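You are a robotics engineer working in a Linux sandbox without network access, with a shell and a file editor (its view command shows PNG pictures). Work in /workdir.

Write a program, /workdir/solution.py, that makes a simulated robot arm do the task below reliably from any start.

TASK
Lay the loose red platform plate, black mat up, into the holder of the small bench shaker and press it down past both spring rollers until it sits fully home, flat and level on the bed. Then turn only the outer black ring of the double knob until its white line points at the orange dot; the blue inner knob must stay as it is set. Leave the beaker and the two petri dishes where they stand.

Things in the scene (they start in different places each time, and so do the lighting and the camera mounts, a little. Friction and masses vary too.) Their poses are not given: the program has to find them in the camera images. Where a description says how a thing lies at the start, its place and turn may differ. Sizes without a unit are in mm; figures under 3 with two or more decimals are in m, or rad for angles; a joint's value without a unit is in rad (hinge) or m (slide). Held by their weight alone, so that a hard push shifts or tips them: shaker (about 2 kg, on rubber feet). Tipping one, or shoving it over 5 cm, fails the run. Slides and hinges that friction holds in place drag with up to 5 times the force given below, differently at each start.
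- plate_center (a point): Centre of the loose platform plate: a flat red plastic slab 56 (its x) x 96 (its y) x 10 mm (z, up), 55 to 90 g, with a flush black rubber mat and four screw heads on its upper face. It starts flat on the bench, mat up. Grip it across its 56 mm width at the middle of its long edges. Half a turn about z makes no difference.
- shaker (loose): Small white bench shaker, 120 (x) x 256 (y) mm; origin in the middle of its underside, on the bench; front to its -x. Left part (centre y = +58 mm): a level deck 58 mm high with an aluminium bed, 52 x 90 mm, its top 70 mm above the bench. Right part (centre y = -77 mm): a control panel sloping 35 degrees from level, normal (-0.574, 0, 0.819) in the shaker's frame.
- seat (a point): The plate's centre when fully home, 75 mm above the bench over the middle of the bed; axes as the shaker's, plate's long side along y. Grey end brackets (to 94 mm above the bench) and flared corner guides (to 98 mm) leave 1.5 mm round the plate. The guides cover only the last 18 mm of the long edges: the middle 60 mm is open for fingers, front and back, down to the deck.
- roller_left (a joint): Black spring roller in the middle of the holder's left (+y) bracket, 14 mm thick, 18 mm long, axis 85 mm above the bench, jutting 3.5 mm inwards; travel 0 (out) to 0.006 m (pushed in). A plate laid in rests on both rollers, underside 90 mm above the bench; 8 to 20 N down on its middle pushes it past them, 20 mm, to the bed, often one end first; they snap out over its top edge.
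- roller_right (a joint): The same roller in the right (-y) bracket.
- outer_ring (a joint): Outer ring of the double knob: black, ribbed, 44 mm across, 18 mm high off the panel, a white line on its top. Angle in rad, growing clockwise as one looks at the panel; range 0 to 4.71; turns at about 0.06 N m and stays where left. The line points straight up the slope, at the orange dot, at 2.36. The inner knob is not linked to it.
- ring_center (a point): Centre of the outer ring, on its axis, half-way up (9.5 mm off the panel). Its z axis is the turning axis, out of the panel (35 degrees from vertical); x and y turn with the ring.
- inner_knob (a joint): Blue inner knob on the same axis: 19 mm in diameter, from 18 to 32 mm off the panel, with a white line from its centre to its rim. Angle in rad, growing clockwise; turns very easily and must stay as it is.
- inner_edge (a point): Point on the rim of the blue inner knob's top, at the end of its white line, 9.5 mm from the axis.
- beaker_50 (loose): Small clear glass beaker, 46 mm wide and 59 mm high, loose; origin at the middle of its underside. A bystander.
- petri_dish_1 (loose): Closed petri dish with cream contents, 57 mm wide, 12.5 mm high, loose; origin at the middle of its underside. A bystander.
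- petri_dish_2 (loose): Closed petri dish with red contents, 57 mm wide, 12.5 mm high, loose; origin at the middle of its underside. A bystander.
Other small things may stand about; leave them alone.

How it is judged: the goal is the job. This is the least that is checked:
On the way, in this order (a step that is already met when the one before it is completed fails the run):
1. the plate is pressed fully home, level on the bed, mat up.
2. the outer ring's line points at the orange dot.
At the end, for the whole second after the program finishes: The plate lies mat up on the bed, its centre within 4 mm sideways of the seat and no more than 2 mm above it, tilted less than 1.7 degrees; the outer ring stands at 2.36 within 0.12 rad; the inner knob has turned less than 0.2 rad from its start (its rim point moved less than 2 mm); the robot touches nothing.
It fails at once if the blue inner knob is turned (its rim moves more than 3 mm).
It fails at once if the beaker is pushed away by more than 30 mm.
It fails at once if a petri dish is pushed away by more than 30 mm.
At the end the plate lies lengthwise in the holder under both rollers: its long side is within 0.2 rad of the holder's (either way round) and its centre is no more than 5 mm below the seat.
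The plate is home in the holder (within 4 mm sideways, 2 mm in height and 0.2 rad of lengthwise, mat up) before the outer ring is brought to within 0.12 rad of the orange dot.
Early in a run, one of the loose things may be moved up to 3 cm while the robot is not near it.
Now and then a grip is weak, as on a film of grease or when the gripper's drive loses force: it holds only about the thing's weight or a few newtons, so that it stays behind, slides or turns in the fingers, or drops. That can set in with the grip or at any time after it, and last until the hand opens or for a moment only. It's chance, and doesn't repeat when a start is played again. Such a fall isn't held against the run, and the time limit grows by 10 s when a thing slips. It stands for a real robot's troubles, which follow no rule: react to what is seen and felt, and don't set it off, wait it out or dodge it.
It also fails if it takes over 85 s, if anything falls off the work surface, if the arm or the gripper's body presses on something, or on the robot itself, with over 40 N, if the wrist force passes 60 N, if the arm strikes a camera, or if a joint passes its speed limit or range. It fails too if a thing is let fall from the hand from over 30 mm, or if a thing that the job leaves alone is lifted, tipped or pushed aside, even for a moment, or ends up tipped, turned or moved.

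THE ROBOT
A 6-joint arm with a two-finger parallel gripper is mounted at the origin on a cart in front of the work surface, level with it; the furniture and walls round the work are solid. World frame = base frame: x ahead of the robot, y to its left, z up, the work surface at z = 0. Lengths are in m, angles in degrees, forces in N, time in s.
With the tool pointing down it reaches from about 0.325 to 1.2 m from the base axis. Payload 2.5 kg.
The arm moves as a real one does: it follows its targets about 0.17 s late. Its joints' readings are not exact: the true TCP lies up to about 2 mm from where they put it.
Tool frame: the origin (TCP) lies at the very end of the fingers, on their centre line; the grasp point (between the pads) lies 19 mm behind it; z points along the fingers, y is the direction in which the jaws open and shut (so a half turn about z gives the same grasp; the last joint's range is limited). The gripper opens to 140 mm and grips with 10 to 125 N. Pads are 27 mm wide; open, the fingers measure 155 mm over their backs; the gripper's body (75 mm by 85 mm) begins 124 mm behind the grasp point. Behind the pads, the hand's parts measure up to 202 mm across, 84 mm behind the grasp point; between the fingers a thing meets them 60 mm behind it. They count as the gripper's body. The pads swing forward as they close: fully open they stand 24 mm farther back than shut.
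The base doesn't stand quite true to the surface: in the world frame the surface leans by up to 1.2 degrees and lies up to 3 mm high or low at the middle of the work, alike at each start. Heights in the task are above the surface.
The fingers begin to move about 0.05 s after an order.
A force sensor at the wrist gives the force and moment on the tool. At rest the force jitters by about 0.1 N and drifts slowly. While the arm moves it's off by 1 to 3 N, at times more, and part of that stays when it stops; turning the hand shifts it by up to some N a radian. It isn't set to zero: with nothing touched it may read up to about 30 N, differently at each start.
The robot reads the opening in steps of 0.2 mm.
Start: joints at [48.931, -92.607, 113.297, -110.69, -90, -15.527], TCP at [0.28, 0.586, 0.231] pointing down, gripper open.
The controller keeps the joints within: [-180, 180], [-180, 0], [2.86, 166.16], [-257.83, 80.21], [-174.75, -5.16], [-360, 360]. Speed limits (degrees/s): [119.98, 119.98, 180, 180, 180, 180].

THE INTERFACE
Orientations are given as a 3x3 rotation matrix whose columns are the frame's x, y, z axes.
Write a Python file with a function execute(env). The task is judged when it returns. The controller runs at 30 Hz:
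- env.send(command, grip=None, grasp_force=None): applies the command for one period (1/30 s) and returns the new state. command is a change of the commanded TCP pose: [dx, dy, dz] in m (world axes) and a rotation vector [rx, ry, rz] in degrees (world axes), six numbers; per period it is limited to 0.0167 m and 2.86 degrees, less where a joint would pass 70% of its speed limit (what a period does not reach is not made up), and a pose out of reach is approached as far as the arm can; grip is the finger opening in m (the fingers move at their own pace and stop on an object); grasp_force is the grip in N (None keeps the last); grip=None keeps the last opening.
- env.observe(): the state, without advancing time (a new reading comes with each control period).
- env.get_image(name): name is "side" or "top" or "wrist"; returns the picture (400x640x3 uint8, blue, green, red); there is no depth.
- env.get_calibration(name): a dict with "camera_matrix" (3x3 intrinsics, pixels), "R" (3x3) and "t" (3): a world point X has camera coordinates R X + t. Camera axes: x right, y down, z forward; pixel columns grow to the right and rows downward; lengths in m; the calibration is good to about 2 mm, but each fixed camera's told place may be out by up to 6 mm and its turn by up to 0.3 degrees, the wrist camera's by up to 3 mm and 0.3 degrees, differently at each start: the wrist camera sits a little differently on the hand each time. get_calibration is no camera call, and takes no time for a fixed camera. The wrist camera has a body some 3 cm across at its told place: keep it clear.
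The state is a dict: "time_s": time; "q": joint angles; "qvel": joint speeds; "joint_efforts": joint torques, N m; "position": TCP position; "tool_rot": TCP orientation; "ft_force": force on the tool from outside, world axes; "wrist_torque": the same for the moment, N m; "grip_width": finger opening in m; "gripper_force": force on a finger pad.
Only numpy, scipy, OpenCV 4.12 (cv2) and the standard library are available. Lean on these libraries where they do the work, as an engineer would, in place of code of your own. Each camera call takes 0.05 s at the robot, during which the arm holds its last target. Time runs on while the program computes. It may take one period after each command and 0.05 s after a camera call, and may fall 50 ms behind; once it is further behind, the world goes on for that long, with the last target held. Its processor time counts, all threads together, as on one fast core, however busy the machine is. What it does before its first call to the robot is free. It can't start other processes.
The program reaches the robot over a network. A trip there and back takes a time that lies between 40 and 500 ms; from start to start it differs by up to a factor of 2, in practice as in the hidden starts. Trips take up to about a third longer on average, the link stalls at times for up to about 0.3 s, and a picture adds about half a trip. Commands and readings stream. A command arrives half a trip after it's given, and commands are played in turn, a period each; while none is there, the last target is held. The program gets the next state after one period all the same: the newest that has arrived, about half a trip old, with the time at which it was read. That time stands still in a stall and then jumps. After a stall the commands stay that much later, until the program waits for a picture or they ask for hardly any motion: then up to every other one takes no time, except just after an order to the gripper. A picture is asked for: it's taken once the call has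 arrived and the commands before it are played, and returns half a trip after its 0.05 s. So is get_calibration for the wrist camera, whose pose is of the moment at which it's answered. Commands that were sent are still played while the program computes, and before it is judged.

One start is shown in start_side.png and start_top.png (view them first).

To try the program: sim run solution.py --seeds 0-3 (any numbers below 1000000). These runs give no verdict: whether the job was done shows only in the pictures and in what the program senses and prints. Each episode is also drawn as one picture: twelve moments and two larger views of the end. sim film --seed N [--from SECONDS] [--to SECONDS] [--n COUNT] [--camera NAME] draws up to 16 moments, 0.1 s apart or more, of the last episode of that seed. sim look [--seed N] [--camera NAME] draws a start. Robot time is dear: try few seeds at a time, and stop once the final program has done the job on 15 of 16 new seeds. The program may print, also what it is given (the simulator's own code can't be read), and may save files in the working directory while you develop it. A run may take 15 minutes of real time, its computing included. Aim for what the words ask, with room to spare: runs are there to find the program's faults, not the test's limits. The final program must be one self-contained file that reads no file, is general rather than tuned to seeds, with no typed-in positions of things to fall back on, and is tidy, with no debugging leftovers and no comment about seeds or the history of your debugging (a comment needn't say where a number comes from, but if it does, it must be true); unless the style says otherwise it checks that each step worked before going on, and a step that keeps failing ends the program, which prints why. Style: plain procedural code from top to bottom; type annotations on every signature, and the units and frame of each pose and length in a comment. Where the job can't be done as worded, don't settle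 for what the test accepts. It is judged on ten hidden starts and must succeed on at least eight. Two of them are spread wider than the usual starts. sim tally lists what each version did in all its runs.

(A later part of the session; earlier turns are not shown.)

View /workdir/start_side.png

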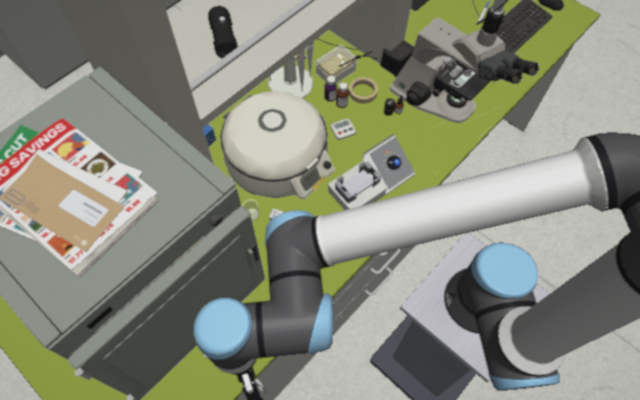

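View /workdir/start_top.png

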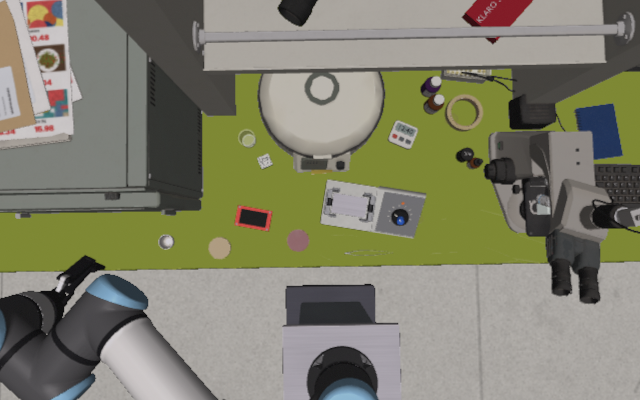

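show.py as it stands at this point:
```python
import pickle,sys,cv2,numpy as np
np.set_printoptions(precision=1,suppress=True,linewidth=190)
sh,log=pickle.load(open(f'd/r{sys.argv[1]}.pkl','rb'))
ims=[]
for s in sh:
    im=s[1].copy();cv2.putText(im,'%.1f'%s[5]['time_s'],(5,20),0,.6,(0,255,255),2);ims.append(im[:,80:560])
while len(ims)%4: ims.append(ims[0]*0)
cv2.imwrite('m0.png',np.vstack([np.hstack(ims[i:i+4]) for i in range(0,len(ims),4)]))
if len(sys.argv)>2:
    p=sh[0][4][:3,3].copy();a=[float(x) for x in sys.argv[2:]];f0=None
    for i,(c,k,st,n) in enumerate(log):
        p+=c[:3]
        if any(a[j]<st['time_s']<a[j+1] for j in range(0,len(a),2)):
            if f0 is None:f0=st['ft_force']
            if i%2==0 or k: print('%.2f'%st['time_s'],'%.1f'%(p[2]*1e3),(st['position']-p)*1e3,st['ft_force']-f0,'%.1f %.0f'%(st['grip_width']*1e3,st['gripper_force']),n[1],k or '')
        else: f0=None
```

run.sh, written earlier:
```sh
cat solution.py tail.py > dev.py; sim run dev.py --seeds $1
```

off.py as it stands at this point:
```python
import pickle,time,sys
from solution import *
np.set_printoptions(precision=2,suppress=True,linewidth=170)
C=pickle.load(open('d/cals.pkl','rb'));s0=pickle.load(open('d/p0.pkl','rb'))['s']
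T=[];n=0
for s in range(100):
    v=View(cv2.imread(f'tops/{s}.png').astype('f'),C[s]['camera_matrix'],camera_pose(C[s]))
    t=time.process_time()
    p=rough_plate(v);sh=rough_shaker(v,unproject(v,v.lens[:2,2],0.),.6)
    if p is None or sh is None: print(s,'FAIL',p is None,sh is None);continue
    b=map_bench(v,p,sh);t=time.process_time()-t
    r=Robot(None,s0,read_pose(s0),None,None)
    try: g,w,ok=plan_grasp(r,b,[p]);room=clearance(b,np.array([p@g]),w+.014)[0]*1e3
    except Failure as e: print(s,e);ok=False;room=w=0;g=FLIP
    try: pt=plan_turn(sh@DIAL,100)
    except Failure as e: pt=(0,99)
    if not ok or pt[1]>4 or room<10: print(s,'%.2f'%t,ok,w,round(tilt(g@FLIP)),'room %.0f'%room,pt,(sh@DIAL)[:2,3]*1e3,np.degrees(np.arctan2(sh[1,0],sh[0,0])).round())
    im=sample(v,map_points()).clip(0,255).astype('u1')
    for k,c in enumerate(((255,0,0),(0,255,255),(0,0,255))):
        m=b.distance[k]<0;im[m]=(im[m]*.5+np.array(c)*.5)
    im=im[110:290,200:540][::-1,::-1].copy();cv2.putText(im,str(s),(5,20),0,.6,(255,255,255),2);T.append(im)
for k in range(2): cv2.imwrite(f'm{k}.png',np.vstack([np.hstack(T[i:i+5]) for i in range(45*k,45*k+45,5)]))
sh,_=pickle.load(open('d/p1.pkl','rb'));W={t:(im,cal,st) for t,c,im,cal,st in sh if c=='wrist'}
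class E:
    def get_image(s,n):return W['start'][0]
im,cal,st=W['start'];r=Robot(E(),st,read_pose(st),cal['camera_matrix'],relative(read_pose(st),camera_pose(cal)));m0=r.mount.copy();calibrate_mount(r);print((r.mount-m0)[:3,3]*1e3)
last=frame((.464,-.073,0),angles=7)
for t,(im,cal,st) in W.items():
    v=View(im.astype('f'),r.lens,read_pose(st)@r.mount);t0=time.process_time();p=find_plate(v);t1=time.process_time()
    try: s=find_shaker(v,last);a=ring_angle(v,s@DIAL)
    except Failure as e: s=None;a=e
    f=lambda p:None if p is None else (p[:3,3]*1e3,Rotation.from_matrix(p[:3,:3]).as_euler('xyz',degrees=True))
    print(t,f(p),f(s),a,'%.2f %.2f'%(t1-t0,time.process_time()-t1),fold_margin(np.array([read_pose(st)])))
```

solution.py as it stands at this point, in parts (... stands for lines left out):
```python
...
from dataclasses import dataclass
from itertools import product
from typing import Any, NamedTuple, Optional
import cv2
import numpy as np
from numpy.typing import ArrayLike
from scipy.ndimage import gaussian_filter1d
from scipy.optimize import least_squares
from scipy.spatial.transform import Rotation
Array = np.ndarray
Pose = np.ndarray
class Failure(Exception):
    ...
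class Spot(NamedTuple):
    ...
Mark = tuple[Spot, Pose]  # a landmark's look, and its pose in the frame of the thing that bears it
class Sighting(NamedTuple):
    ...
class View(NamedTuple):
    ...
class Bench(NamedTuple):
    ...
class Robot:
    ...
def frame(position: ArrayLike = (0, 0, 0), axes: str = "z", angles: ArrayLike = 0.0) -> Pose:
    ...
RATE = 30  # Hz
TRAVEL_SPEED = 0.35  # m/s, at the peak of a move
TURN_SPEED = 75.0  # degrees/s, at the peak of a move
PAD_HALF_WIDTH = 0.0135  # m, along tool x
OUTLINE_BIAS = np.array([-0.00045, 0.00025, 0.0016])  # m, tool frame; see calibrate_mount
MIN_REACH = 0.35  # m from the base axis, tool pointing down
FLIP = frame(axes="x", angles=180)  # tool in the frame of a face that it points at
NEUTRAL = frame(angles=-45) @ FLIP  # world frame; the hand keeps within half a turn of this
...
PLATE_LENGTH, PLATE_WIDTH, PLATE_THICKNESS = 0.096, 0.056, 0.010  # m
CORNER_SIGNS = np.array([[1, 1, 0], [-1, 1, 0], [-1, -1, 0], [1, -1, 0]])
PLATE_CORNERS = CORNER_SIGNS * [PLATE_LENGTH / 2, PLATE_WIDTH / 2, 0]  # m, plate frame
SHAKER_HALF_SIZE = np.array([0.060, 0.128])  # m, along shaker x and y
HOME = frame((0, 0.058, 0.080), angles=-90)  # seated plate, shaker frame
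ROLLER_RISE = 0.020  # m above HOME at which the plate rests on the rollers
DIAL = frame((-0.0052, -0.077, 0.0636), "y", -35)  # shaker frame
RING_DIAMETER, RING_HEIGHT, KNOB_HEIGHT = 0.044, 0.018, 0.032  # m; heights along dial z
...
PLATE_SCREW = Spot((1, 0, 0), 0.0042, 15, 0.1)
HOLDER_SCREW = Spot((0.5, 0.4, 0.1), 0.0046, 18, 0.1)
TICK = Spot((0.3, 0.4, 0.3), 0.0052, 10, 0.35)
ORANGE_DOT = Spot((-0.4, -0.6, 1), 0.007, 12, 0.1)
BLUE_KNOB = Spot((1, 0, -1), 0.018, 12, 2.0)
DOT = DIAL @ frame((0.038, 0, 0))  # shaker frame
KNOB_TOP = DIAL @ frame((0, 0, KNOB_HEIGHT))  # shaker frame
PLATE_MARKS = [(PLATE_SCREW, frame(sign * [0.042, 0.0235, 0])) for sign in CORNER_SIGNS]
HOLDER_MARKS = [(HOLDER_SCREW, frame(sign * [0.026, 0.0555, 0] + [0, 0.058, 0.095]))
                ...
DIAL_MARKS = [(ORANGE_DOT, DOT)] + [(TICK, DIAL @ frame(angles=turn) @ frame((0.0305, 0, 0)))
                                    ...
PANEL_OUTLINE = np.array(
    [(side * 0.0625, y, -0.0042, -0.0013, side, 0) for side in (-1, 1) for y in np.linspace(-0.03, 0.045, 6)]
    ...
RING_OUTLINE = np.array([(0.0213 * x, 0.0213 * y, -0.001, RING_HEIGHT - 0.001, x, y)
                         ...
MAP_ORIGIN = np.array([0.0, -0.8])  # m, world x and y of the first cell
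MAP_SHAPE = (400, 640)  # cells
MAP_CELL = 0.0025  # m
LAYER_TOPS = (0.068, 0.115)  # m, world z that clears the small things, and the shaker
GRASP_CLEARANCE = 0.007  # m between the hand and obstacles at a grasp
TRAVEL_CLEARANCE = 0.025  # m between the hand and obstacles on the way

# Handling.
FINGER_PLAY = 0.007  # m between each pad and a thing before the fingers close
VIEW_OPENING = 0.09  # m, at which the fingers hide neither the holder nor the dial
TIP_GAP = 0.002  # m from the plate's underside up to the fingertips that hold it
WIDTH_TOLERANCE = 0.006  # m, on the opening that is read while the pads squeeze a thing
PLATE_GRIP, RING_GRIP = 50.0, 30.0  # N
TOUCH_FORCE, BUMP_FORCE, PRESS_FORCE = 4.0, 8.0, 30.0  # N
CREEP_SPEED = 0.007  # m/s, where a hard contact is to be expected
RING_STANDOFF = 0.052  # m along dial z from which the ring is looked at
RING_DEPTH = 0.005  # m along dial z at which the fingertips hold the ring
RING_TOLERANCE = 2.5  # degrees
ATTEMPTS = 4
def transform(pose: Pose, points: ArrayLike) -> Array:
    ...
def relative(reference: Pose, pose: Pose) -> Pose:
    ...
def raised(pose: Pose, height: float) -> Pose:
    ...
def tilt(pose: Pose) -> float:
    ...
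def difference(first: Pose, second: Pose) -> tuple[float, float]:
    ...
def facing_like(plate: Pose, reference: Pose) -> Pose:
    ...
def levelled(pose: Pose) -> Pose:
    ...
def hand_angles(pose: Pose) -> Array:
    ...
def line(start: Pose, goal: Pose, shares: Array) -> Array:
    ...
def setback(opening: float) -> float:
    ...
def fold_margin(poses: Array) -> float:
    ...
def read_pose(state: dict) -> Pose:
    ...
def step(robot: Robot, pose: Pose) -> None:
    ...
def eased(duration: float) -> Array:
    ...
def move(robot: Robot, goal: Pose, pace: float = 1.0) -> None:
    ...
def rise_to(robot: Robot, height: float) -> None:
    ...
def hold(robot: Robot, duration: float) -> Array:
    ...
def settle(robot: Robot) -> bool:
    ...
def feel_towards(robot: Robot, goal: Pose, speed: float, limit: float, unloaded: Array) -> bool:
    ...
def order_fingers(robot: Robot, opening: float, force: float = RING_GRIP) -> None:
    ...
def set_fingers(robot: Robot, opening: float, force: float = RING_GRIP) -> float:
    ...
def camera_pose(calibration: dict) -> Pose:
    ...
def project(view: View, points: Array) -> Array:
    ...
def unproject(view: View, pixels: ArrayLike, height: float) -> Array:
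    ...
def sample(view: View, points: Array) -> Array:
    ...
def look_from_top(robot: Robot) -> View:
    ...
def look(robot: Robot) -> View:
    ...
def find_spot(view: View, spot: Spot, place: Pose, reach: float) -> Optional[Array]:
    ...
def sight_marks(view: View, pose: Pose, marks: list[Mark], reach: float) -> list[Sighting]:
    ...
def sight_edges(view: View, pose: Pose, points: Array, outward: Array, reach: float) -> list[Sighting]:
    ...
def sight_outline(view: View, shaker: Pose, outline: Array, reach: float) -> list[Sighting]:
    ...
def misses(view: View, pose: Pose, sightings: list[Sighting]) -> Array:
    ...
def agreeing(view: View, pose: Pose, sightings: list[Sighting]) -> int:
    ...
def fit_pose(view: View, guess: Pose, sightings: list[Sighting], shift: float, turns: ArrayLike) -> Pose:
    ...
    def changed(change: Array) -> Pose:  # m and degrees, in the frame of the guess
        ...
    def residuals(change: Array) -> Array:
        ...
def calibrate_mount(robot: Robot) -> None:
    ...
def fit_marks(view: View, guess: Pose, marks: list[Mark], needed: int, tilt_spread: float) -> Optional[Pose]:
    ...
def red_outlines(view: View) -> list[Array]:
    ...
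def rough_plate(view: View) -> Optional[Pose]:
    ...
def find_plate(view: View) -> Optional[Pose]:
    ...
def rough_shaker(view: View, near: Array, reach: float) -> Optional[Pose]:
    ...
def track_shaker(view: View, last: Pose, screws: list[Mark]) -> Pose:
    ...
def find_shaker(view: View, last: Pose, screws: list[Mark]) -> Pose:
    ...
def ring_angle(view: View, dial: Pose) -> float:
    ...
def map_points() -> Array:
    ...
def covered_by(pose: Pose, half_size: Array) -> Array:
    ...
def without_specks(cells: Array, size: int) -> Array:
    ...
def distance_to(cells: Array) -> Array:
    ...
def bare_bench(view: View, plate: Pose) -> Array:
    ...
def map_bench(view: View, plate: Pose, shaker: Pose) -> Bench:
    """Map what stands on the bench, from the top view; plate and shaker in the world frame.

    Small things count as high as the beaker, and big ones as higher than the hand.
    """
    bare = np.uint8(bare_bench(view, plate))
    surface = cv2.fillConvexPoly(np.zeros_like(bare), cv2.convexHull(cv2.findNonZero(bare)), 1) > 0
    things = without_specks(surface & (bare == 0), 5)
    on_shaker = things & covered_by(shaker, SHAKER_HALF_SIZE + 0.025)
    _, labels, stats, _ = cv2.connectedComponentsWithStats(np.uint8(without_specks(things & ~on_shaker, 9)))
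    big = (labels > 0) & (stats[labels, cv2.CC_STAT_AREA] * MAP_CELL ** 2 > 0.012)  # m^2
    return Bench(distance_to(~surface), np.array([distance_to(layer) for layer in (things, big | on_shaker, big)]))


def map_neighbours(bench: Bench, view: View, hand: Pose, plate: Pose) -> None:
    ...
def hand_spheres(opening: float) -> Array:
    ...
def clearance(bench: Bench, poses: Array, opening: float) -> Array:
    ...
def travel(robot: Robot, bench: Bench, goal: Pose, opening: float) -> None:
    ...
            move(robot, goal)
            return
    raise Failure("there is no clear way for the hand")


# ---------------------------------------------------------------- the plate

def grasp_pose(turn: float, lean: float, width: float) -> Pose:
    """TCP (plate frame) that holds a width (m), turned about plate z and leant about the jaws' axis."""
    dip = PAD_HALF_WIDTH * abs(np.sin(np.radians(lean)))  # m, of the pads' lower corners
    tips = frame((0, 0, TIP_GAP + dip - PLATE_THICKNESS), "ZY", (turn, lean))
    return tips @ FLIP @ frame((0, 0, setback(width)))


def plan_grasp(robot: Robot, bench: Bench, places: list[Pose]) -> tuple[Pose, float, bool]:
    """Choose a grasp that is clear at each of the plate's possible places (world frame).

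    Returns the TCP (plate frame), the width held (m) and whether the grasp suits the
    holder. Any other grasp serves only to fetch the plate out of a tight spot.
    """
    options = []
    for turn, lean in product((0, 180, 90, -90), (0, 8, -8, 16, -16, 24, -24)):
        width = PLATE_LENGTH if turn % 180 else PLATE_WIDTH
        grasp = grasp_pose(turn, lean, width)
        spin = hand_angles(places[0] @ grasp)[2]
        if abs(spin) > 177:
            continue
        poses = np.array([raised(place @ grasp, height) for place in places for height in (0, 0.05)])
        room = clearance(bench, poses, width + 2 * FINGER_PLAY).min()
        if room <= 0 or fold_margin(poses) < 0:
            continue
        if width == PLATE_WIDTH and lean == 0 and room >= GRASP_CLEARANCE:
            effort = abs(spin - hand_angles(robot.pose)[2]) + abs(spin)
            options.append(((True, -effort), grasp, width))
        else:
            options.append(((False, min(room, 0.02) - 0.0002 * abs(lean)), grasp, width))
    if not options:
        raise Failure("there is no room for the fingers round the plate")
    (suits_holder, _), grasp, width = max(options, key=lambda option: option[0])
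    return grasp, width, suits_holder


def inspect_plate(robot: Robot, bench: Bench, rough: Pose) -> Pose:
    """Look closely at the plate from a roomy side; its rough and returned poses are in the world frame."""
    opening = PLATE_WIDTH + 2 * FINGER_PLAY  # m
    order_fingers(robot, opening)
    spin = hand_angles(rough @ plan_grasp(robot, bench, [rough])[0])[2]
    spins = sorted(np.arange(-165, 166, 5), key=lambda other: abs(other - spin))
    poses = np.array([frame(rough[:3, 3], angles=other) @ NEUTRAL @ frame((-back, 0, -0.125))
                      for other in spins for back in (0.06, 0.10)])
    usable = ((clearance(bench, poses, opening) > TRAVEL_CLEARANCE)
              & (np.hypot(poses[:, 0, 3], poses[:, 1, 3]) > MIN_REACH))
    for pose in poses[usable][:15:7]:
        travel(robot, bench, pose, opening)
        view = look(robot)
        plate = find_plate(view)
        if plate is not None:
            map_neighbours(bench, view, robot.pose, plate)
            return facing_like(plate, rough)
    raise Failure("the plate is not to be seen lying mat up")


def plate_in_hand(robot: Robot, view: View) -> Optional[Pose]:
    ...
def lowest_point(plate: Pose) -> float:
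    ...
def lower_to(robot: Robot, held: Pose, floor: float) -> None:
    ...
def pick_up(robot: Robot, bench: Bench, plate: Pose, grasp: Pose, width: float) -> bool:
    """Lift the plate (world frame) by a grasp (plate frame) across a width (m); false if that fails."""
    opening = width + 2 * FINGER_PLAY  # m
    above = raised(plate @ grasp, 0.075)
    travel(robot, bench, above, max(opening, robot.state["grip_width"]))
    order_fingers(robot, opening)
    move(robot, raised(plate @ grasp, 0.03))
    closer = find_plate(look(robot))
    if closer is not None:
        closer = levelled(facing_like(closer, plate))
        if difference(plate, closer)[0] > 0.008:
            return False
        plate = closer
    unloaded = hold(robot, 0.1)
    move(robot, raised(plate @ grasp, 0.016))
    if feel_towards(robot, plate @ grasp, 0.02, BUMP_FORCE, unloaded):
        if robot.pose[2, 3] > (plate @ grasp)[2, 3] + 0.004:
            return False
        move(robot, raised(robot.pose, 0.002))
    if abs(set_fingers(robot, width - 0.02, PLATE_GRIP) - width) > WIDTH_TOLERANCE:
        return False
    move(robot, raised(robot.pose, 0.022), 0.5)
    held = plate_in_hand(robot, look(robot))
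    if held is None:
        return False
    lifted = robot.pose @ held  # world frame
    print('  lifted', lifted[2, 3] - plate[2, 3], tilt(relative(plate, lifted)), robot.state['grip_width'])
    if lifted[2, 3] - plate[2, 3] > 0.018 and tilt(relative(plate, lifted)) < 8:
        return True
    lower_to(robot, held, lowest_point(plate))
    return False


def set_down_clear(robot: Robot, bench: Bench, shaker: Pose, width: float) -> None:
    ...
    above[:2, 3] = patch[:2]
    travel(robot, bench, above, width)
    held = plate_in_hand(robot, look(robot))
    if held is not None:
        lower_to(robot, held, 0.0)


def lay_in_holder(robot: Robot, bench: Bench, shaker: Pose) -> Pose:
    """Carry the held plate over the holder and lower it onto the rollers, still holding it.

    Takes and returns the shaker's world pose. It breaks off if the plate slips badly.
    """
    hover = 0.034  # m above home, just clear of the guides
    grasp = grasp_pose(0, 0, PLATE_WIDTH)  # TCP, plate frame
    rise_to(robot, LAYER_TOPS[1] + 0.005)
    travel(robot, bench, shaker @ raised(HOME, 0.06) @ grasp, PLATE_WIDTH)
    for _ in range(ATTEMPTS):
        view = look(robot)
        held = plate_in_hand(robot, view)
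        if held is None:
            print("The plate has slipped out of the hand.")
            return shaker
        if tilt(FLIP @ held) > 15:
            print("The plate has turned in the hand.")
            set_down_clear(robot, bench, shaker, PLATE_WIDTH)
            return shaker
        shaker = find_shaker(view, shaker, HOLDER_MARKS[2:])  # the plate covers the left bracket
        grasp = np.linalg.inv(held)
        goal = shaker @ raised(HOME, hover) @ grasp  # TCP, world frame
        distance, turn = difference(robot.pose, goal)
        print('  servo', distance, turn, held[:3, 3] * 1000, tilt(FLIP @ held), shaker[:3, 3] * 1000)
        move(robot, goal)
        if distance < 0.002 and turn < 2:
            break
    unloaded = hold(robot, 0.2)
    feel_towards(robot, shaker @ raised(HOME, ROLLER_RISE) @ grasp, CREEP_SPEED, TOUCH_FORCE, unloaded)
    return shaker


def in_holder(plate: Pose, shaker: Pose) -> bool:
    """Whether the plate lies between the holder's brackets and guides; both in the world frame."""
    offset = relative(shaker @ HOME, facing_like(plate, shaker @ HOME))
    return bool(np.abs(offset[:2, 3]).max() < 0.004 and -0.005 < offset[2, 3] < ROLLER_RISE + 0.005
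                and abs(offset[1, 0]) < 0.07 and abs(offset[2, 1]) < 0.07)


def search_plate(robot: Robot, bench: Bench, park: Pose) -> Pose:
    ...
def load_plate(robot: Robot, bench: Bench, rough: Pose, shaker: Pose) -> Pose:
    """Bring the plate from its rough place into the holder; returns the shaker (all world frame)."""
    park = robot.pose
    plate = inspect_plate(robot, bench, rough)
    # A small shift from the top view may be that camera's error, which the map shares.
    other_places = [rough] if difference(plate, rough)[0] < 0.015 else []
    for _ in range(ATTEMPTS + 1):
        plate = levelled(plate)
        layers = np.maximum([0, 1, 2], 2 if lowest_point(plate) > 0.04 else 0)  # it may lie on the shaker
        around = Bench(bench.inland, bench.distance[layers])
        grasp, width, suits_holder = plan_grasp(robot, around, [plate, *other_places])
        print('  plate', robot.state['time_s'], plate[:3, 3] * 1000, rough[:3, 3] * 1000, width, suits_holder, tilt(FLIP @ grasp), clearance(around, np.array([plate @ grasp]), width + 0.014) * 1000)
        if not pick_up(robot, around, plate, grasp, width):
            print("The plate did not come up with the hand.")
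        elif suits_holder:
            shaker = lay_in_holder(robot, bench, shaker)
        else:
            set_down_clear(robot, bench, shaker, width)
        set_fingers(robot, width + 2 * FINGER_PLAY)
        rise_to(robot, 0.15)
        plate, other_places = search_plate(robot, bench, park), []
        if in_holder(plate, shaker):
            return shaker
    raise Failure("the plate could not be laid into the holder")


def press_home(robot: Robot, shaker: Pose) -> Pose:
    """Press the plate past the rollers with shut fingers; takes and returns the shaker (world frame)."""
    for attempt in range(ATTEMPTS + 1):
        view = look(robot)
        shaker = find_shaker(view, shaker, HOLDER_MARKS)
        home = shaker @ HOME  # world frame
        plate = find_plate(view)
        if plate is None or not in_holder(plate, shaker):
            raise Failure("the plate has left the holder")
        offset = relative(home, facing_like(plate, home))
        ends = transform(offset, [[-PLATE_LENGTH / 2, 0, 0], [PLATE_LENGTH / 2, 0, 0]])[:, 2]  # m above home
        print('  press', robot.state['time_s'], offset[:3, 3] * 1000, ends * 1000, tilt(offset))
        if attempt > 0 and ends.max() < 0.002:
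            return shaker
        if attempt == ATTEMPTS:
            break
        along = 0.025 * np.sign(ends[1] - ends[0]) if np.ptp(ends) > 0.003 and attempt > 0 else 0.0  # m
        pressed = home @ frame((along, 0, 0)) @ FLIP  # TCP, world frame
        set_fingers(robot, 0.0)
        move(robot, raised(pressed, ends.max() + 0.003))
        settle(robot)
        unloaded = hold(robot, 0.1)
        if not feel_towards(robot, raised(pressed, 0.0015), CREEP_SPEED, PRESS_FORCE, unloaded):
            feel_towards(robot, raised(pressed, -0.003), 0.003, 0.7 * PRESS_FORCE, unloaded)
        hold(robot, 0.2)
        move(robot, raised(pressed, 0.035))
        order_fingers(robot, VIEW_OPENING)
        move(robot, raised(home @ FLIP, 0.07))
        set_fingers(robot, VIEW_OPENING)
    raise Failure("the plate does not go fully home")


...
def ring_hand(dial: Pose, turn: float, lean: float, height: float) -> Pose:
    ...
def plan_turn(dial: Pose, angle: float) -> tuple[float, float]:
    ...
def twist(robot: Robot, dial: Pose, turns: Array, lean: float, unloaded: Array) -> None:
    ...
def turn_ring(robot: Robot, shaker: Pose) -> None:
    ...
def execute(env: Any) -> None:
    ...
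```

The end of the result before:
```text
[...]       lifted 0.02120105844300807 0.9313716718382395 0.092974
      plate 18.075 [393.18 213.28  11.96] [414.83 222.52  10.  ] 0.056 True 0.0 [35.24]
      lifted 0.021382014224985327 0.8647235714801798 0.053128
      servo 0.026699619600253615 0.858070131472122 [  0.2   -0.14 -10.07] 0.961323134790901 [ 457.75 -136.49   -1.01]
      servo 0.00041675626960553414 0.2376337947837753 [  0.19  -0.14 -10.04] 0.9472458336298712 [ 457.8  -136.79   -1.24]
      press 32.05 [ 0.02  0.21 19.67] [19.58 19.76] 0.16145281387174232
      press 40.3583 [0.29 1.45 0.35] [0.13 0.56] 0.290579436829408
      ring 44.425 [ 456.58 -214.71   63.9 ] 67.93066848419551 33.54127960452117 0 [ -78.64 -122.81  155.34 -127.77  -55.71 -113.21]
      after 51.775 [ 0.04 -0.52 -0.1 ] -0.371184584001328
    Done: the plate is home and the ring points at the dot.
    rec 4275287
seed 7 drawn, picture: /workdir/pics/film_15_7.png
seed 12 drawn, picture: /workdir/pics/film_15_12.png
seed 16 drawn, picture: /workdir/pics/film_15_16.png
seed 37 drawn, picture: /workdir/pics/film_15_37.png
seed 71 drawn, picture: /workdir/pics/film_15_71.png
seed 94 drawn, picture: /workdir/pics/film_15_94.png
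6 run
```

```bash
cd /workdir; python3 show.py 4477838 7.3 10.5 | cut -c1-100 | awk 'NR%2==0'; cat > dbg3.py <<'E'
import pickle,sys
from solution import *
np.set_printoptions(precision=1,suppress=True,linewidth=190)
T=[]
for key in sys.argv[1:]:
  sh,_=pickle.load(open(f'd/r{key}.pkl','rb'))
  v=View(sh[1][1].astype('f'),*sh[1][2:4]);g=rough_shaker(v,unproject(v,v.lens[:2,2],0.),.6);r=rough_plate(v);b=map_bench(v,r,g)
  def draw(v):
    im=sample(v,map_points()).clip(0,255).astype('u1')
    for k,c in enumerate(((255,0,0),(0,255,255),(0,0,255))):
        m=b.distance[k]<0;im[m]=(im[m]*.6+np.array(c)*.4)
    return cv2.resize(im[110:290,280:500][::-1,::-1],None,fx=2.5,fy=2.5)
  a=draw(v);w=View(sh[2][1].astype('f'),*sh[2][2:4]);p=find_plate(w);map_neighbours(b,w,sh[2][4],p);print(r[:3,3]*1e3,p[:3,3]*1e3)
  T.append(np.hstack([a,draw(w),cv2.resize(sh[2][1],(720,450))]))
cv2.imwrite('z.png',np.vstack(T))
E
python3 dbg3.py 4337304 4275287 4613097
```

View /workdir/z.png

```text
7.41 14.3 [ 0.8  0.5 13.9] [-0.2 -0.4  0.9] 70.1 0 feel_towards 
7.54 12.0 [0.3 0.3 8.5] [ 0.5 -0.2 -0.7] 70.1 0 feel_towards 
7.67 9.4 [-0.   0.1  6.3] [-0.1 -0.  -0.6] 70.1 0 feel_towards 
7.81 6.9 [0.  0.1 5.8] [-0.2 -0.  -0.6] 70.1 0 feel_towards 
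7.94 4.3 [0.  0.  5.7] [-0.2  0.5 -0.5] 70.1 0 feel_towards 
8.07 1.8 [0.  0.  5.8] [-0.3 -0.2 -0.2] 70.1 0 feel_towards 
8.21 -0.5 [0.  0.  5.4] [-0.3  0.  -0.3] 70.1 0 feel_towards 
8.33 -0.5 [0. 0. 3.] [ 0.1 -0.4 -0.4] 70.1 0 feel_towards 
8.47 -0.5 [-0.1  0.   0.8] [-0.2  0.  -0.6] 70.1 0 feel_towards 
8.60 -0.5 [-0.   0.   0.2] [-0.   0.  -0.5] 70.1 0 set_fingers {'grip': 0.036000000000000004, 'grasp
8.74 -0.5 [-0.   0.   0.1] [-0.1  0.  -0.3] 70.1 0 set_fingers 
8.88 -0.5 [0.5 0.  0.5] [-1.1  0.2  5.3] 53.1 50 set_fingers 
9.00 -0.5 [0.6 0.  0.5] [-1.   0.5  7.7] 53.1 51 set_fingers 
9.13 6.1 [ 0.1  0.  -6.5] [-0.4 -0.2 -0.9] 55.6 5 move 
9.26 17.5 [ -0.1   0.  -17.7] [-0.1  0.2 -1.3] 55.9 3 move 
9.40 21.5 [ -0.2   0.  -16.6] [-0.1 -0.6 -1.7] 55.9 3 settle 
9.53 21.5 [ 0.   0.  -7.2] [ 0.2 -0.2 -0.1] 36.2 0 settle 
9.67 21.5 [ 0.2  0.  -1.6] [ 0.2 -0.2 -0.1] 36.0 0 settle 
9.80 21.5 [ 0.1  0.  -0.3] [-0.1  0.  -0.6] 36.0 0 settle 
10.12 21.5 [-0.  0.  0.] [-0.  -0.  -0.6] 36.0 0 set_fingers 
10.25 21.5 [0.  0.  0.1] [ 0.  -0.1 -0.5] 38.2 0 set_fingers 
10.38 21.5 [0.  0.  0.1] [-0.  -0.  -0.5] 68.2 0 set_fingers 
[495.5  45.6  10. ] [495.1  32.5   9.1]
[414.8 222.5  10. ] [429.2 199.5  11.7]
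[455.1 309.9  10. ] [444.  304.9  11.2]
```

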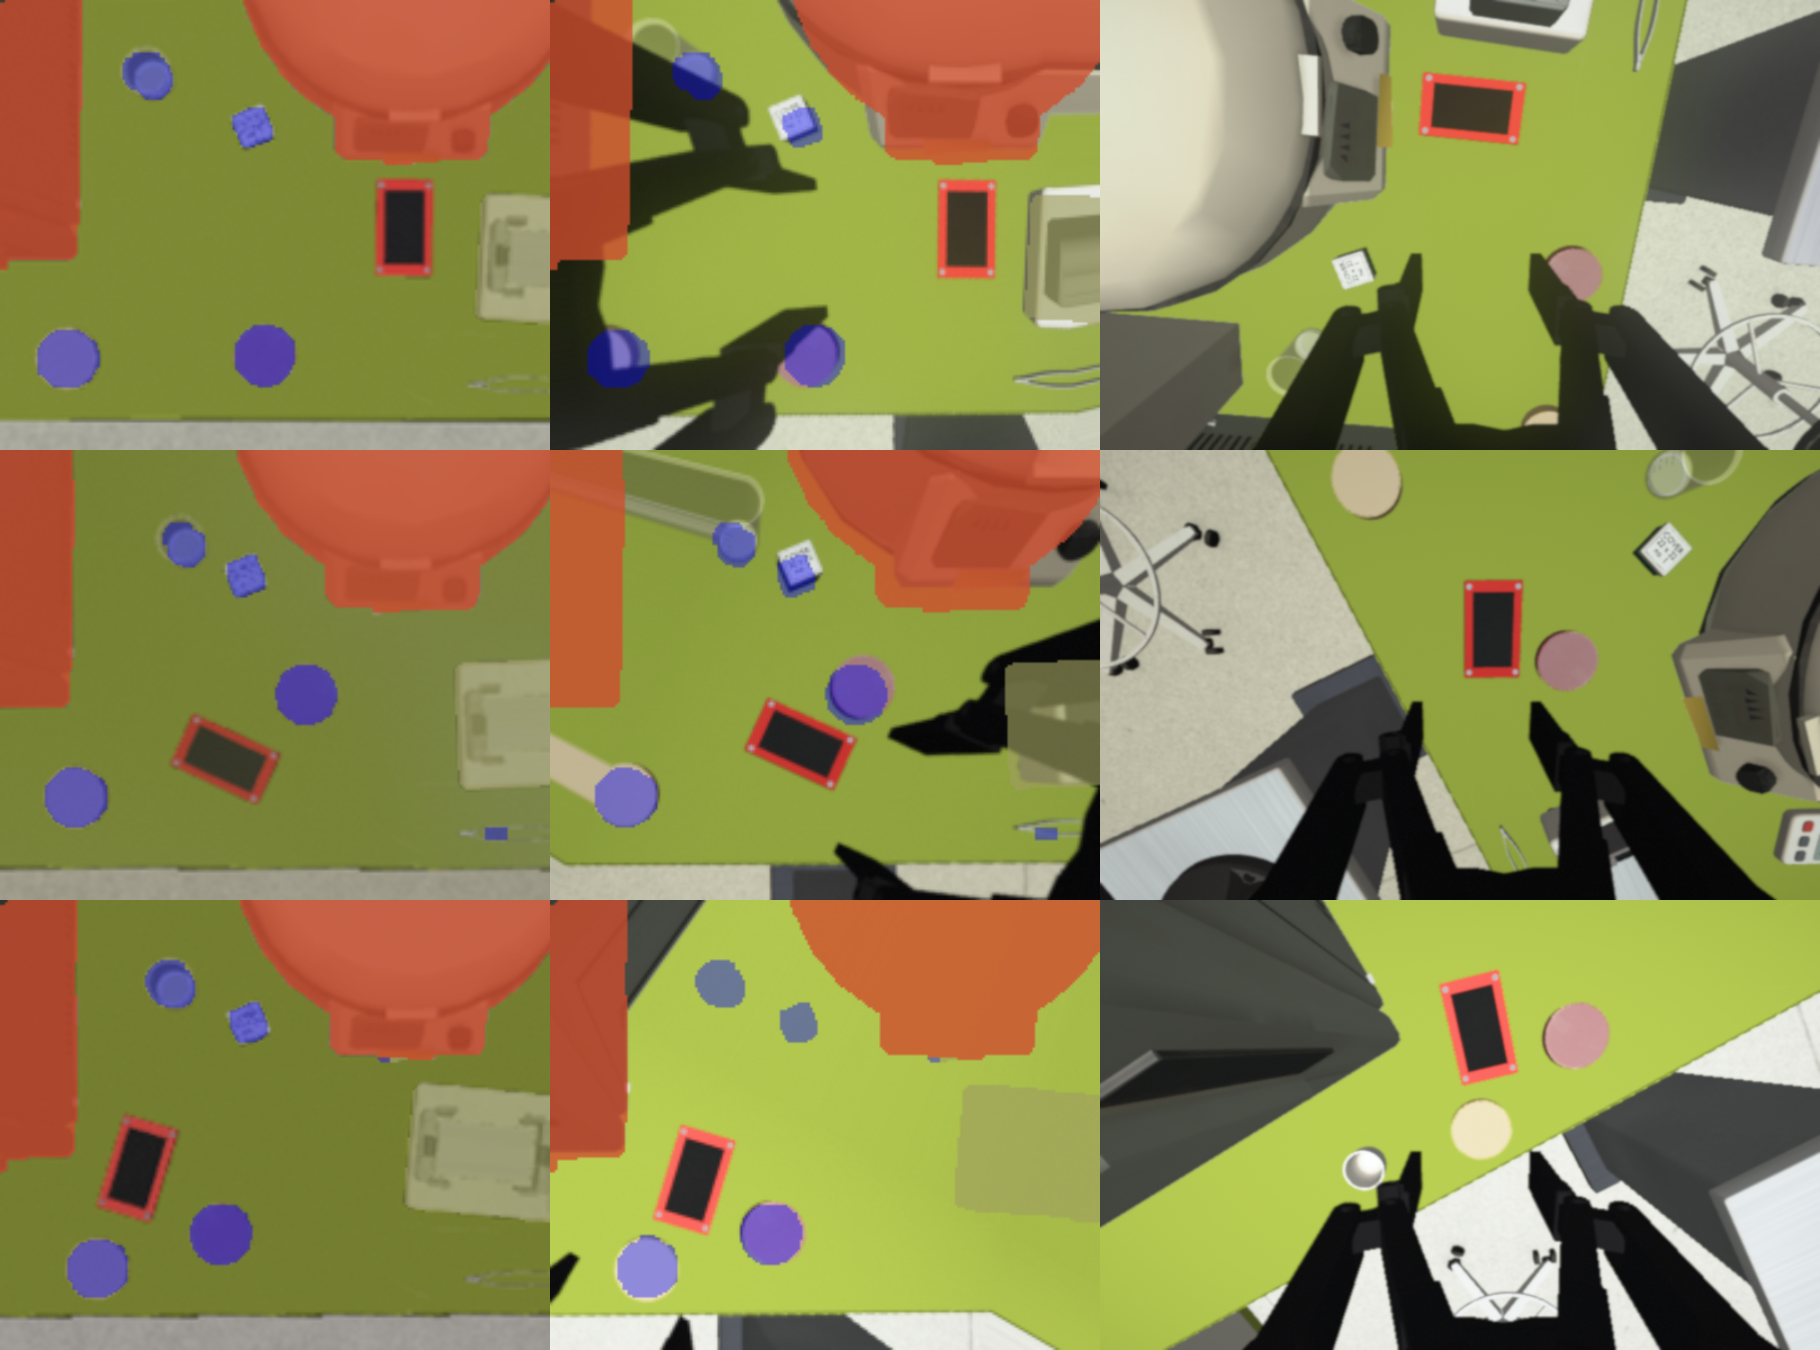

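```bash
cd /workdir; cat > e5.py <<'E'
exec(open('ed.py').read())
rep("FINGER_PLAY = 0.007","FINGER_PLAY = 0.005")
rep("""    return Bench(distance_to(~surface), np.array([distance_to(layer) for layer in (things, big | on_shaker, big)]))""",
"""    holder = covered_by(shaker @ HOME, np.array([0.065, 0.045]))
    panel = covered_by(shaker @ frame(DIAL[:3, 3]), np.array([0.07, 0.07]))
    layers = (things, big | holder | panel, big)
    return Bench(distance_to(~surface), np.array([distance_to(layer) for layer in layers]))""")
fn('grasp_pose','''
def grasp_pose(turn: float, width: float, lean: float = 0.0, roll: float = 0.0, slide: float = 0.0) -> Pose:
    """TCP (plate frame) that holds the plate across a width (m), turned about plate z (degrees).

    The hand may lean about the jaws' axis and roll about its own x (degrees), and may
    slide (m) along the edges that it holds.
    """
    dip = np.abs(np.sin(np.radians([lean, roll]))) @ [PAD_HALF_WIDTH, width / 2]  # m, of the lowest pad corner
    tips = frame(angles=turn) @ frame((slide, 0, TIP_GAP + dip - PLATE_THICKNESS), "YX", (lean, roll))
    return tips @ FLIP @ frame((0, 0, setback(width)))


# The grasps to choose from, as (turn, width, lean, roll, slide); the first two suit the holder.
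GRASPS = [(turn, PLATE_WIDTH, lean, roll, slide) for lean, roll, slide, turn in product(
    (0, 8, -8, 16, -16, 24, -24), (0, 4, -4), (0, 0.02, -0.02), (0, 180))]
GRASPS += [(turn, PLATE_LENGTH, lean, 0, slide) for lean, slide, turn in product(
    (0, 8, -8, 16, -16, 24, -24), (0, 0.012, -0.012), (90, -90))]
GRASP_POSES = np.array([grasp_pose(*grasp) for grasp in GRASPS])  # plate frame
''')
fn('plan_grasp','''
def plan_grasp(robot: Robot, bench: Bench, places: list[Pose]) -> tuple[Pose, float, bool]:
    """Choose a grasp that is clear at each of the plate's possible places (world frame).

    Returns the TCP (plate frame), the width held (m) and whether the grasp suits the
    holder. Any other grasp serves only to fetch the plate out of a tight spot.
    """
    options = []
    for (_, width, lean, roll, slide), grasp in zip(GRASPS, GRASP_POSES):
        poses = np.array([place @ grasp for place in places])
        spin = hand_angles(poses[0])[2]
        room = clearance(bench, poses, width + 2 * FINGER_PLAY).min()
        if room <= 0 or abs(spin) > 177 or fold_margin(poses) < 0:
            continue
        awkwardness = 0.0002 * abs(lean) + 0.001 * abs(roll) + 0.15 * abs(slide)  # m of room that it is worth
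        if width == PLATE_WIDTH and awkwardness == 0 and room >= GRASP_CLEARANCE:
            spinning = abs(spin - hand_angles(robot.pose)[2]) + abs(spin)  # degrees, there and on
            options.append(((True, min(room, 0.012) - 0.00002 * spinning), grasp, width))
        else:
            options.append(((False, min(room, 0.018) - awkwardness), grasp, width))
    if not options:
        raise Failure("there is no room for the fingers round the plate")
    (suits_holder, _), grasp, width = max(options, key=lambda option: option[0])
    return grasp, width, suits_holder
''')
rep("grasp_pose(0, 0, PLATE_WIDTH)","grasp_pose(0, PLATE_WIDTH)")
rep("[0] < 0.015 else","[0] < 0.010 else")
rep("width + 0.014","width + 0.01")
open('solution.py','w').write(s)
E
python3 e5.py; cat > off2.py <<'E'
import pickle,time,sys,collections
import solution as S
from solution import *
np.set_printoptions(precision=1,suppress=True,linewidth=170)
C=pickle.load(open('d/cals.pkl','rb'));s0=pickle.load(open('d/p0.pkl','rb'))['s'];rng=np.random.default_rng(0)
N=collections.Counter();moves=[]
def mv(r,g,pace=1): moves.append(g);r.pose=g
S.move=mv;S.order_fingers=lambda *a:0;S.map_neighbours=lambda *a:0;S.look=lambda r:None
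for s in range(100):
    v=View(cv2.imread(f'tops/{s}.png').astype('f'),C[s]['camera_matrix'],camera_pose(C[s]))
    p=rough_plate(v);sh=rough_shaker(v,unproject(v,v.lens[:2,2],0.),.6);b=map_bench(v,p,sh)
    for k in range(6):
        a=rng.uniform(0,6.3);q=frame(np.array([np.cos(a),np.sin(a),0])*rng.uniform(.012,.03)*(k>0))@p
        if k and b.distance[0][covered_by(q,PLATE_CORNERS[0,:2])].min()<.004:continue
        r=Robot(None,dict(s0),read_pose(s0),None,None);S.find_plate=lambda v:q;st='inspect';t=time.process_time()
        try:
            inspect_plate(r,b,p);st='plan';g,w,ok=plan_grasp(r,b,[q]);st='travel';room=clearance(b,np.array([q@g]),w+.01)[0]*1e3
            travel(r,b,raised(q@g,.075),w+.01);r.pose=raised(q@g,.022);N[ok]+=1
            if ok: rise_to(r,.12);st='carry';travel(r,b,sh@raised(HOME,.06)@grasp_pose(0,w),w)
            else:
                S.plate_in_hand=lambda *a:None;st='clear';set_down_clear(r,b,sh,w);q2=r.pose@np.linalg.inv(g);q2[2,3]=.01;st='plan2';g2,w2,ok2=plan_grasp(r,b,[q2])
                if room<7 or not ok2: print(s,k,'room %.0f'%room,GRASPS[np.abs(GRASP_POSES-g).sum((1,2)).argmin()],ok2,q2[:2,3]*1e3)
            if time.process_time()-t>.4: print(s,k,'slow',time.process_time()-t)
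        except Failure as e: print(s,k,st,e,q[:2,3]*1e3);N['fail']+=1
print(N)
E
python3 off2.py
```

```text
16 5 room 5 (0, 0.056, 0, 4, 0) True [457.5  77.7]
18 1 room 26 (90, 0.096, 0, 0, 0) False [490. 185.]
18 4 room 28 (90, 0.096, 0, 0, 0) False [485. 180.]
19 2 room 5 (180, 0.056, 0, 0, 0.02) True [496.4 273.9]
Counter({True: 510, False: 66})
```

```bash
cd /workdir; cat > e6.py <<'E'
exec(open('ed.py').read())
rep("abs(spin) > 177","abs(spin) > 179")
rep("""        if difference(plate, closer)[0] > 0.008:
""","""        spin = hand_angles(closer @ grasp)[2] - hand_angles(robot.pose)[2]
        if difference(plate, closer)[0] > 0.008 or abs(spin) > 5:
""")
rep("""    return bool(np.abs(offset[:2, 3]).max() < 0.004 and -0.005 < offset[2, 3] < ROLLER_RISE + 0.005
                and abs(offset[1, 0]) < 0.07 and abs(offset[2, 1]) < 0.07)""","""    along, across, rise = offset[:3, 3]  # m
    skew, roll = np.degrees(np.arcsin([offset[1, 0], offset[2, 1]]))
    return bool(abs(along) < 0.0025 and abs(across) < 0.004 and -0.005 < rise < ROLLER_RISE + 0.004
                and abs(skew) < 4 and abs(roll) < 4)""")
rep("if plate is None or not in_holder(plate, shaker):","if plate is None or difference(home, plate)[0] > ROLLER_RISE + 0.006:")
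open('solution.py','w').write(s)
E
python3 e6.py; python3 off2.py; sh run.sh 16,30,31,52
cat > inj.py <<'E'

_send=_Rec.send
def send(s,c,**k):
    import sys
    f=sys._getframe(1);names=[]
    while f: names.append(f.f_code.co_name); f=f.f_back
    if 'lay_in_holder' in names and 'travel' in names and not getattr(s,'done',0) and s.log[-1][2]['position'][1]<DROP_Y:
        s.done=1; print('INJECT drop',s.log[-1][2]['time_s'],s.log[-1][2]['position']); k=dict(grip=0.062)
    elif getattr(s,'done',0) and s.done<8:
        s.done+=1
        if s.done==8: k=dict(grip=0.036)
    return _send(s,c,**k)
_Rec.send=send
E
(cat solution.py tail.py inj.py; echo "DROP_Y=0.17") > dev2.py; sim run dev2.py --seeds 3;(cat solution.py tail.py inj.py; echo "DROP_Y=0.03") > dev2.py; sim run dev2.py --seeds 5
```

```text
16 5 room 5 (0, 0.056, 0, 4, 0) True [457.5  77.7]
18 1 room 26 (90, 0.096, 0, 0, 0) False [490. 185.]
18 4 room 28 (90, 0.096, 0, 0, 0) False [485. 180.]
19 2 room 5 (180, 0.056, 0, 0, 0.02) True [496.4 273.9]
Counter({True: 512, False: 64})
seed 16: ran (51.64 s, 0.17 s of it while the program computed)
  peaks (forces smoothed over 0.04 s; joint_speed as a share of its limit): {'wrist_N': 24.72, 'joint_speed': 0.45}
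  printed:
      plate 5.925 [495.08  32.53   9.1 ] [495.48  45.59  10.  ] 0.056 False 8.938448123563107 [6.73]
      lifted 0.021233579049531832 0.6865165986424665 0.052441
      plate 17.8583 [450.6   70.48  10.22] [495.48  45.59  10.  ] 0.056 True 0.0 [37.71]
      lifted 0.021393463116793375 0.7715568109928981 0.052899
      servo 0.026662321593616516 1.318389177055067 [  0.2   -0.14 -10.03] 0.8562271507914088 [ 465.67 -150.06   -1.01]
      servo 0.0001778024301914307 0.1368525828232734 [  0.2   -0.13 -10.01] 0.8306003337961683 [ 465.41 -150.14   -1.07]
      press 30.9833 [ 0.17  0.11 19.76] [19.52 20.01] 0.46260336992088563
      press 39.775 [0.27 1.53 0.39] [0.3  0.48] 0.4357455223903022
      ring 43.5333 [ 456.04 -227.54   64.26] 39.677546923505 19.71422008349758 0 [ -78.37 -123.53  156.62 -132.55  -56.41  -91.91]
      after 50.1 [-0.18 -0.22 -0.29] 0.004587409438175407
    Done: the plate is home and the ring points at the dot.
    rec 4337304
seed 30: ran (59.33 s, 0.3 s of it while the program computed)
  peaks (forces smoothed over 0.04 s; joint_speed as a share of its limit): {'wrist_N': 27.35, 'joint_speed': 0.44}
  printed:
      plate 8.3583 [602.62 324.91  10.66] [579.67 309.4   10.  ] 0.096 False 8.000000000000027 [20.25]
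      lifted 0.02113528281844749 0.4565398179384007 0.09274500000000001
      plate 21.475 [476.6  178.95  11.21] [579.67 309.4   10.  ] 0.056 True 0.0 [19.7]
      lifted 0.021566031703108723 0.7814205153114208 0.053128
      servo 0.025911412167925904 1.2484589317915658 [ -0.14  -0.   -10.07] 0.8003332135475028 [ 457.81 -150.74   -0.62]
      servo 0.0003134313706305904 0.1426839303923005 [ -0.15   0.   -10.03] 0.8204105789046441 [ 457.83 -150.62   -0.84]
      press 37.1333 [-0.09  0.12 19.5 ] [19.48 19.53] 0.10080698030690154
      press 45.7833 [0.12 1.4  0.2 ] [0.22 0.18] 0.07400575900714824
      ring 50.0333 [ 454.74 -227.97   63.91] 76.13184292186503 38.01629678136137 0 [ -79.52 -121.43  155.01 -128.98  -55.54 -117.75]
      after 57.7583 [ 0.31 -0.7   0.09] 0.4109086155451738
    Done: the plate is home and the ring points at the dot.
    rec 4274046
seed 31: ran (43.42 s, 0.16 s of it while the program computed)
  peaks (forces smoothed over 0.04 s; joint_speed as a share of its limit): {'wrist_N': 26.21, 'joint_speed': 0.44}
  printed:
      plate 4.075 [488.27  74.02  10.22] [507.13  69.5   10.  ] 0.056 True 0.0 [23.75]
      lifted 0.021200704378755087 0.6942586251311103 0.053128
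      servo 0.028051179266485482 1.568083983712585 [  0.13  -0.03 -10.08] 0.8520696771823139 [ 473.58 -201.03   -1.97]
      servo 0.0006165215259457299 0.06114802464953054 [ 0.07 -0.01 -9.93] 0.7664104247328732 [ 473.65 -200.9    -1.66]
      press 22.7833 [ 0.02  0.06 19.79] [19.91 19.68] 0.15937643624191145
      press 31.3167 [0.28 1.44 0.05] [0.05 0.05] 0.21006181209912603
      ring 35.1 [ 468.2  -279.09   62.58] 42.581971948913456 20.951602847670543 0 [ -78.49 -113.16  152.38 -136.91  -56.16  -96.23]
      after 41.8083 [-0.1  -0.13 -0.35] -0.23337982290286677
    Done: the plate is home and the ring points at the dot.
    rec 4315681
seed 52: ran (56.12 s, 0.19 s of it while the program computed)
  peaks (forces smoothed over 0.04 s; joint_speed as a share of its limit): {'wrist_N': 26.28, 'joint_speed': 0.44}
  printed:
      plate 4.975 [425.81 338.1   11.51] [428.79 330.09  10.  ] 0.056 False 8.000000000000027 [31.14]
    The plate did not come up with the hand.
      plate 10.475 [443.66 330.62  11.77] [428.79 330.09  10.  ] 0.056 False 8.000000000000027 [21.72]
      lifted 0.02146090818463636 0.6917438645693096 0.052899
      plate 21.2167 [510.21 255.02  11.18] [428.79 330.09  10.  ] 0.056 True 0.0 [45.74]
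      lifted 0.0214060842476966 0.562234140187543 0.053128
      servo 0.028342700113844134 2.381589007059119 [  0.13  -0.11 -10.04] 0.6067984171726437 [ 467.04 -129.76   -1.45]
      servo 0.00011256965751185713 0.14406838777363637 [  0.14  -0.11 -10.05] 0.5706542173104394 [ 466.79 -129.69   -1.36]
      press 34.8917 [ 0.09  0.14 19.88] [19.69 20.08] 0.27027941437018593
      press 43.45 [0.41 1.33 0.37] [0.35 0.4 ] 0.2874736299511585
      ring 47.3333 [ 447.99 -205.7    63.9 ] 60.71980629484362 30.120965161770826 0 [ -77.02 -131.61  159.93 -133.08  -58.09  -92.52]
      after 54.5167 [ 0.1   0.02 -0.02] -0.3285851691679343
    Done: the plate is home and the ring points at the dot.
    rec 4521189
seed 16 drawn, picture: /workdir/pics/film_19_16.png
seed 30 drawn, picture: /workdir/pics/film_19_30.png
seed 31 drawn, picture: /workdir/pics/film_19_31.png
seed 52 drawn, picture: /workdir/pics/film_19_52.png
4 run
seed 3: ran (51.64 s, 0.19 s of it while the program computed)
  peaks (forces smoothed over 0.04 s; joint_speed as a share of its limit): {'wrist_N': 23.45, 'joint_speed': 0.44}
  printed:
      plate 3.1333 [468.97 238.08  11.18] [448.36 241.02  10.  ] 0.056 True 0.0 [30.19]
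      lifted 0.02154960463538169 0.8026429053251135 0.053128
    INJECT drop 12.9833 [0.48 0.17 0.13]
    The plate has slipped out of the hand.
      plate 17.7083 [467.85  68.25   9.73] [448.36 241.02  10.  ] 0.056 True 0.0 [30.25]
      lifted 0.021495159884175212 0.7393744338267016 0.053128
      servo 0.02742088446007056 2.0274922287524713 [  0.16  -0.07 -10.09] 0.752233260548642 [ 454.35 -177.33   -1.64]
      servo 0.0005873938988501132 0.40324144098345993 [  0.15  -0.06 -10.06] 0.7785081058264639 [ 453.93 -176.86   -1.4 ]
      press 29.7417 [-0.06  0.23 19.84] [19.61 20.08] 0.40806058832880626
      press 38.1167 [0.12 1.3  0.15] [-0.11  0.42] 0.3567573297397347
      ring 42.2333 [ 450.33 -255.23   63.57] 83.02259440931199 41.443361114870335 0 [ -81.39 -118.03  153.61 -129.53  -55.26 -123.1 ]
      after 50.1 [ 0.26 -0.2  -0.2 ] -0.09237192428184156
    Done: the plate is home and the ring points at the dot.
    rec 4623823
seed 3 drawn, picture: /workdir/pics/film_20_3.png
1 run
seed 5: ran (46.32 s, 0.09 s of it while the program computed)
  peaks (forces smoothed over 0.04 s; joint_speed as a share of its limit): {'wrist_N': 26.58, 'joint_speed': 0.44}
  printed:
      plate 2.925 [388.16 272.75  12.66] [388.21 272.59  10.  ] 0.056 True 0.0 [22.74]
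      lifted 0.02144303586479674 0.725625787453752 0.053128
    INJECT drop 10.9167 [0.46 0.03 0.13]
    The plate has slipped out of the hand.
      plate 13.275 [475.42 -35.13  95.11] [388.21 272.59  10.  ] 0.056 True 0.0 [16.72]
      lifted 0.02010071073844405 1.5920592934659106 0.052899
      servo 0.02409862971270512 1.2197072903802126 [-0.29  0.07 -8.53] 1.555941319374165 [471.66 -97.07  -0.57]
      servo 0.0005043345557618744 0.17597952133536682 [-0.27  0.07 -8.54] 1.5860095916720407 [471.51 -97.34  -0.92]
      press 25.3083 [ 0.1   0.05 20.12] [20.2  20.05] 0.500357521012731
      press 33.625 [0.05 1.72 0.99] [1.04 0.95] 0.45029535628840567
      ring 37.5917 [ 460.6 -174.3   64.3] 57.92322203935675 28.77196864555561 0 [ -73.93 -131.44  159.52 -131.4   -57.56  -94.28]
      after 44.7333 [-0.03 -0.35 -0.5 ] -0.33214613525560716
    Done: the plate is home and the ring points at the dot.
    rec 4361742
seed 5 drawn, picture: /workdir/pics/film_21_5.png
1 run
```

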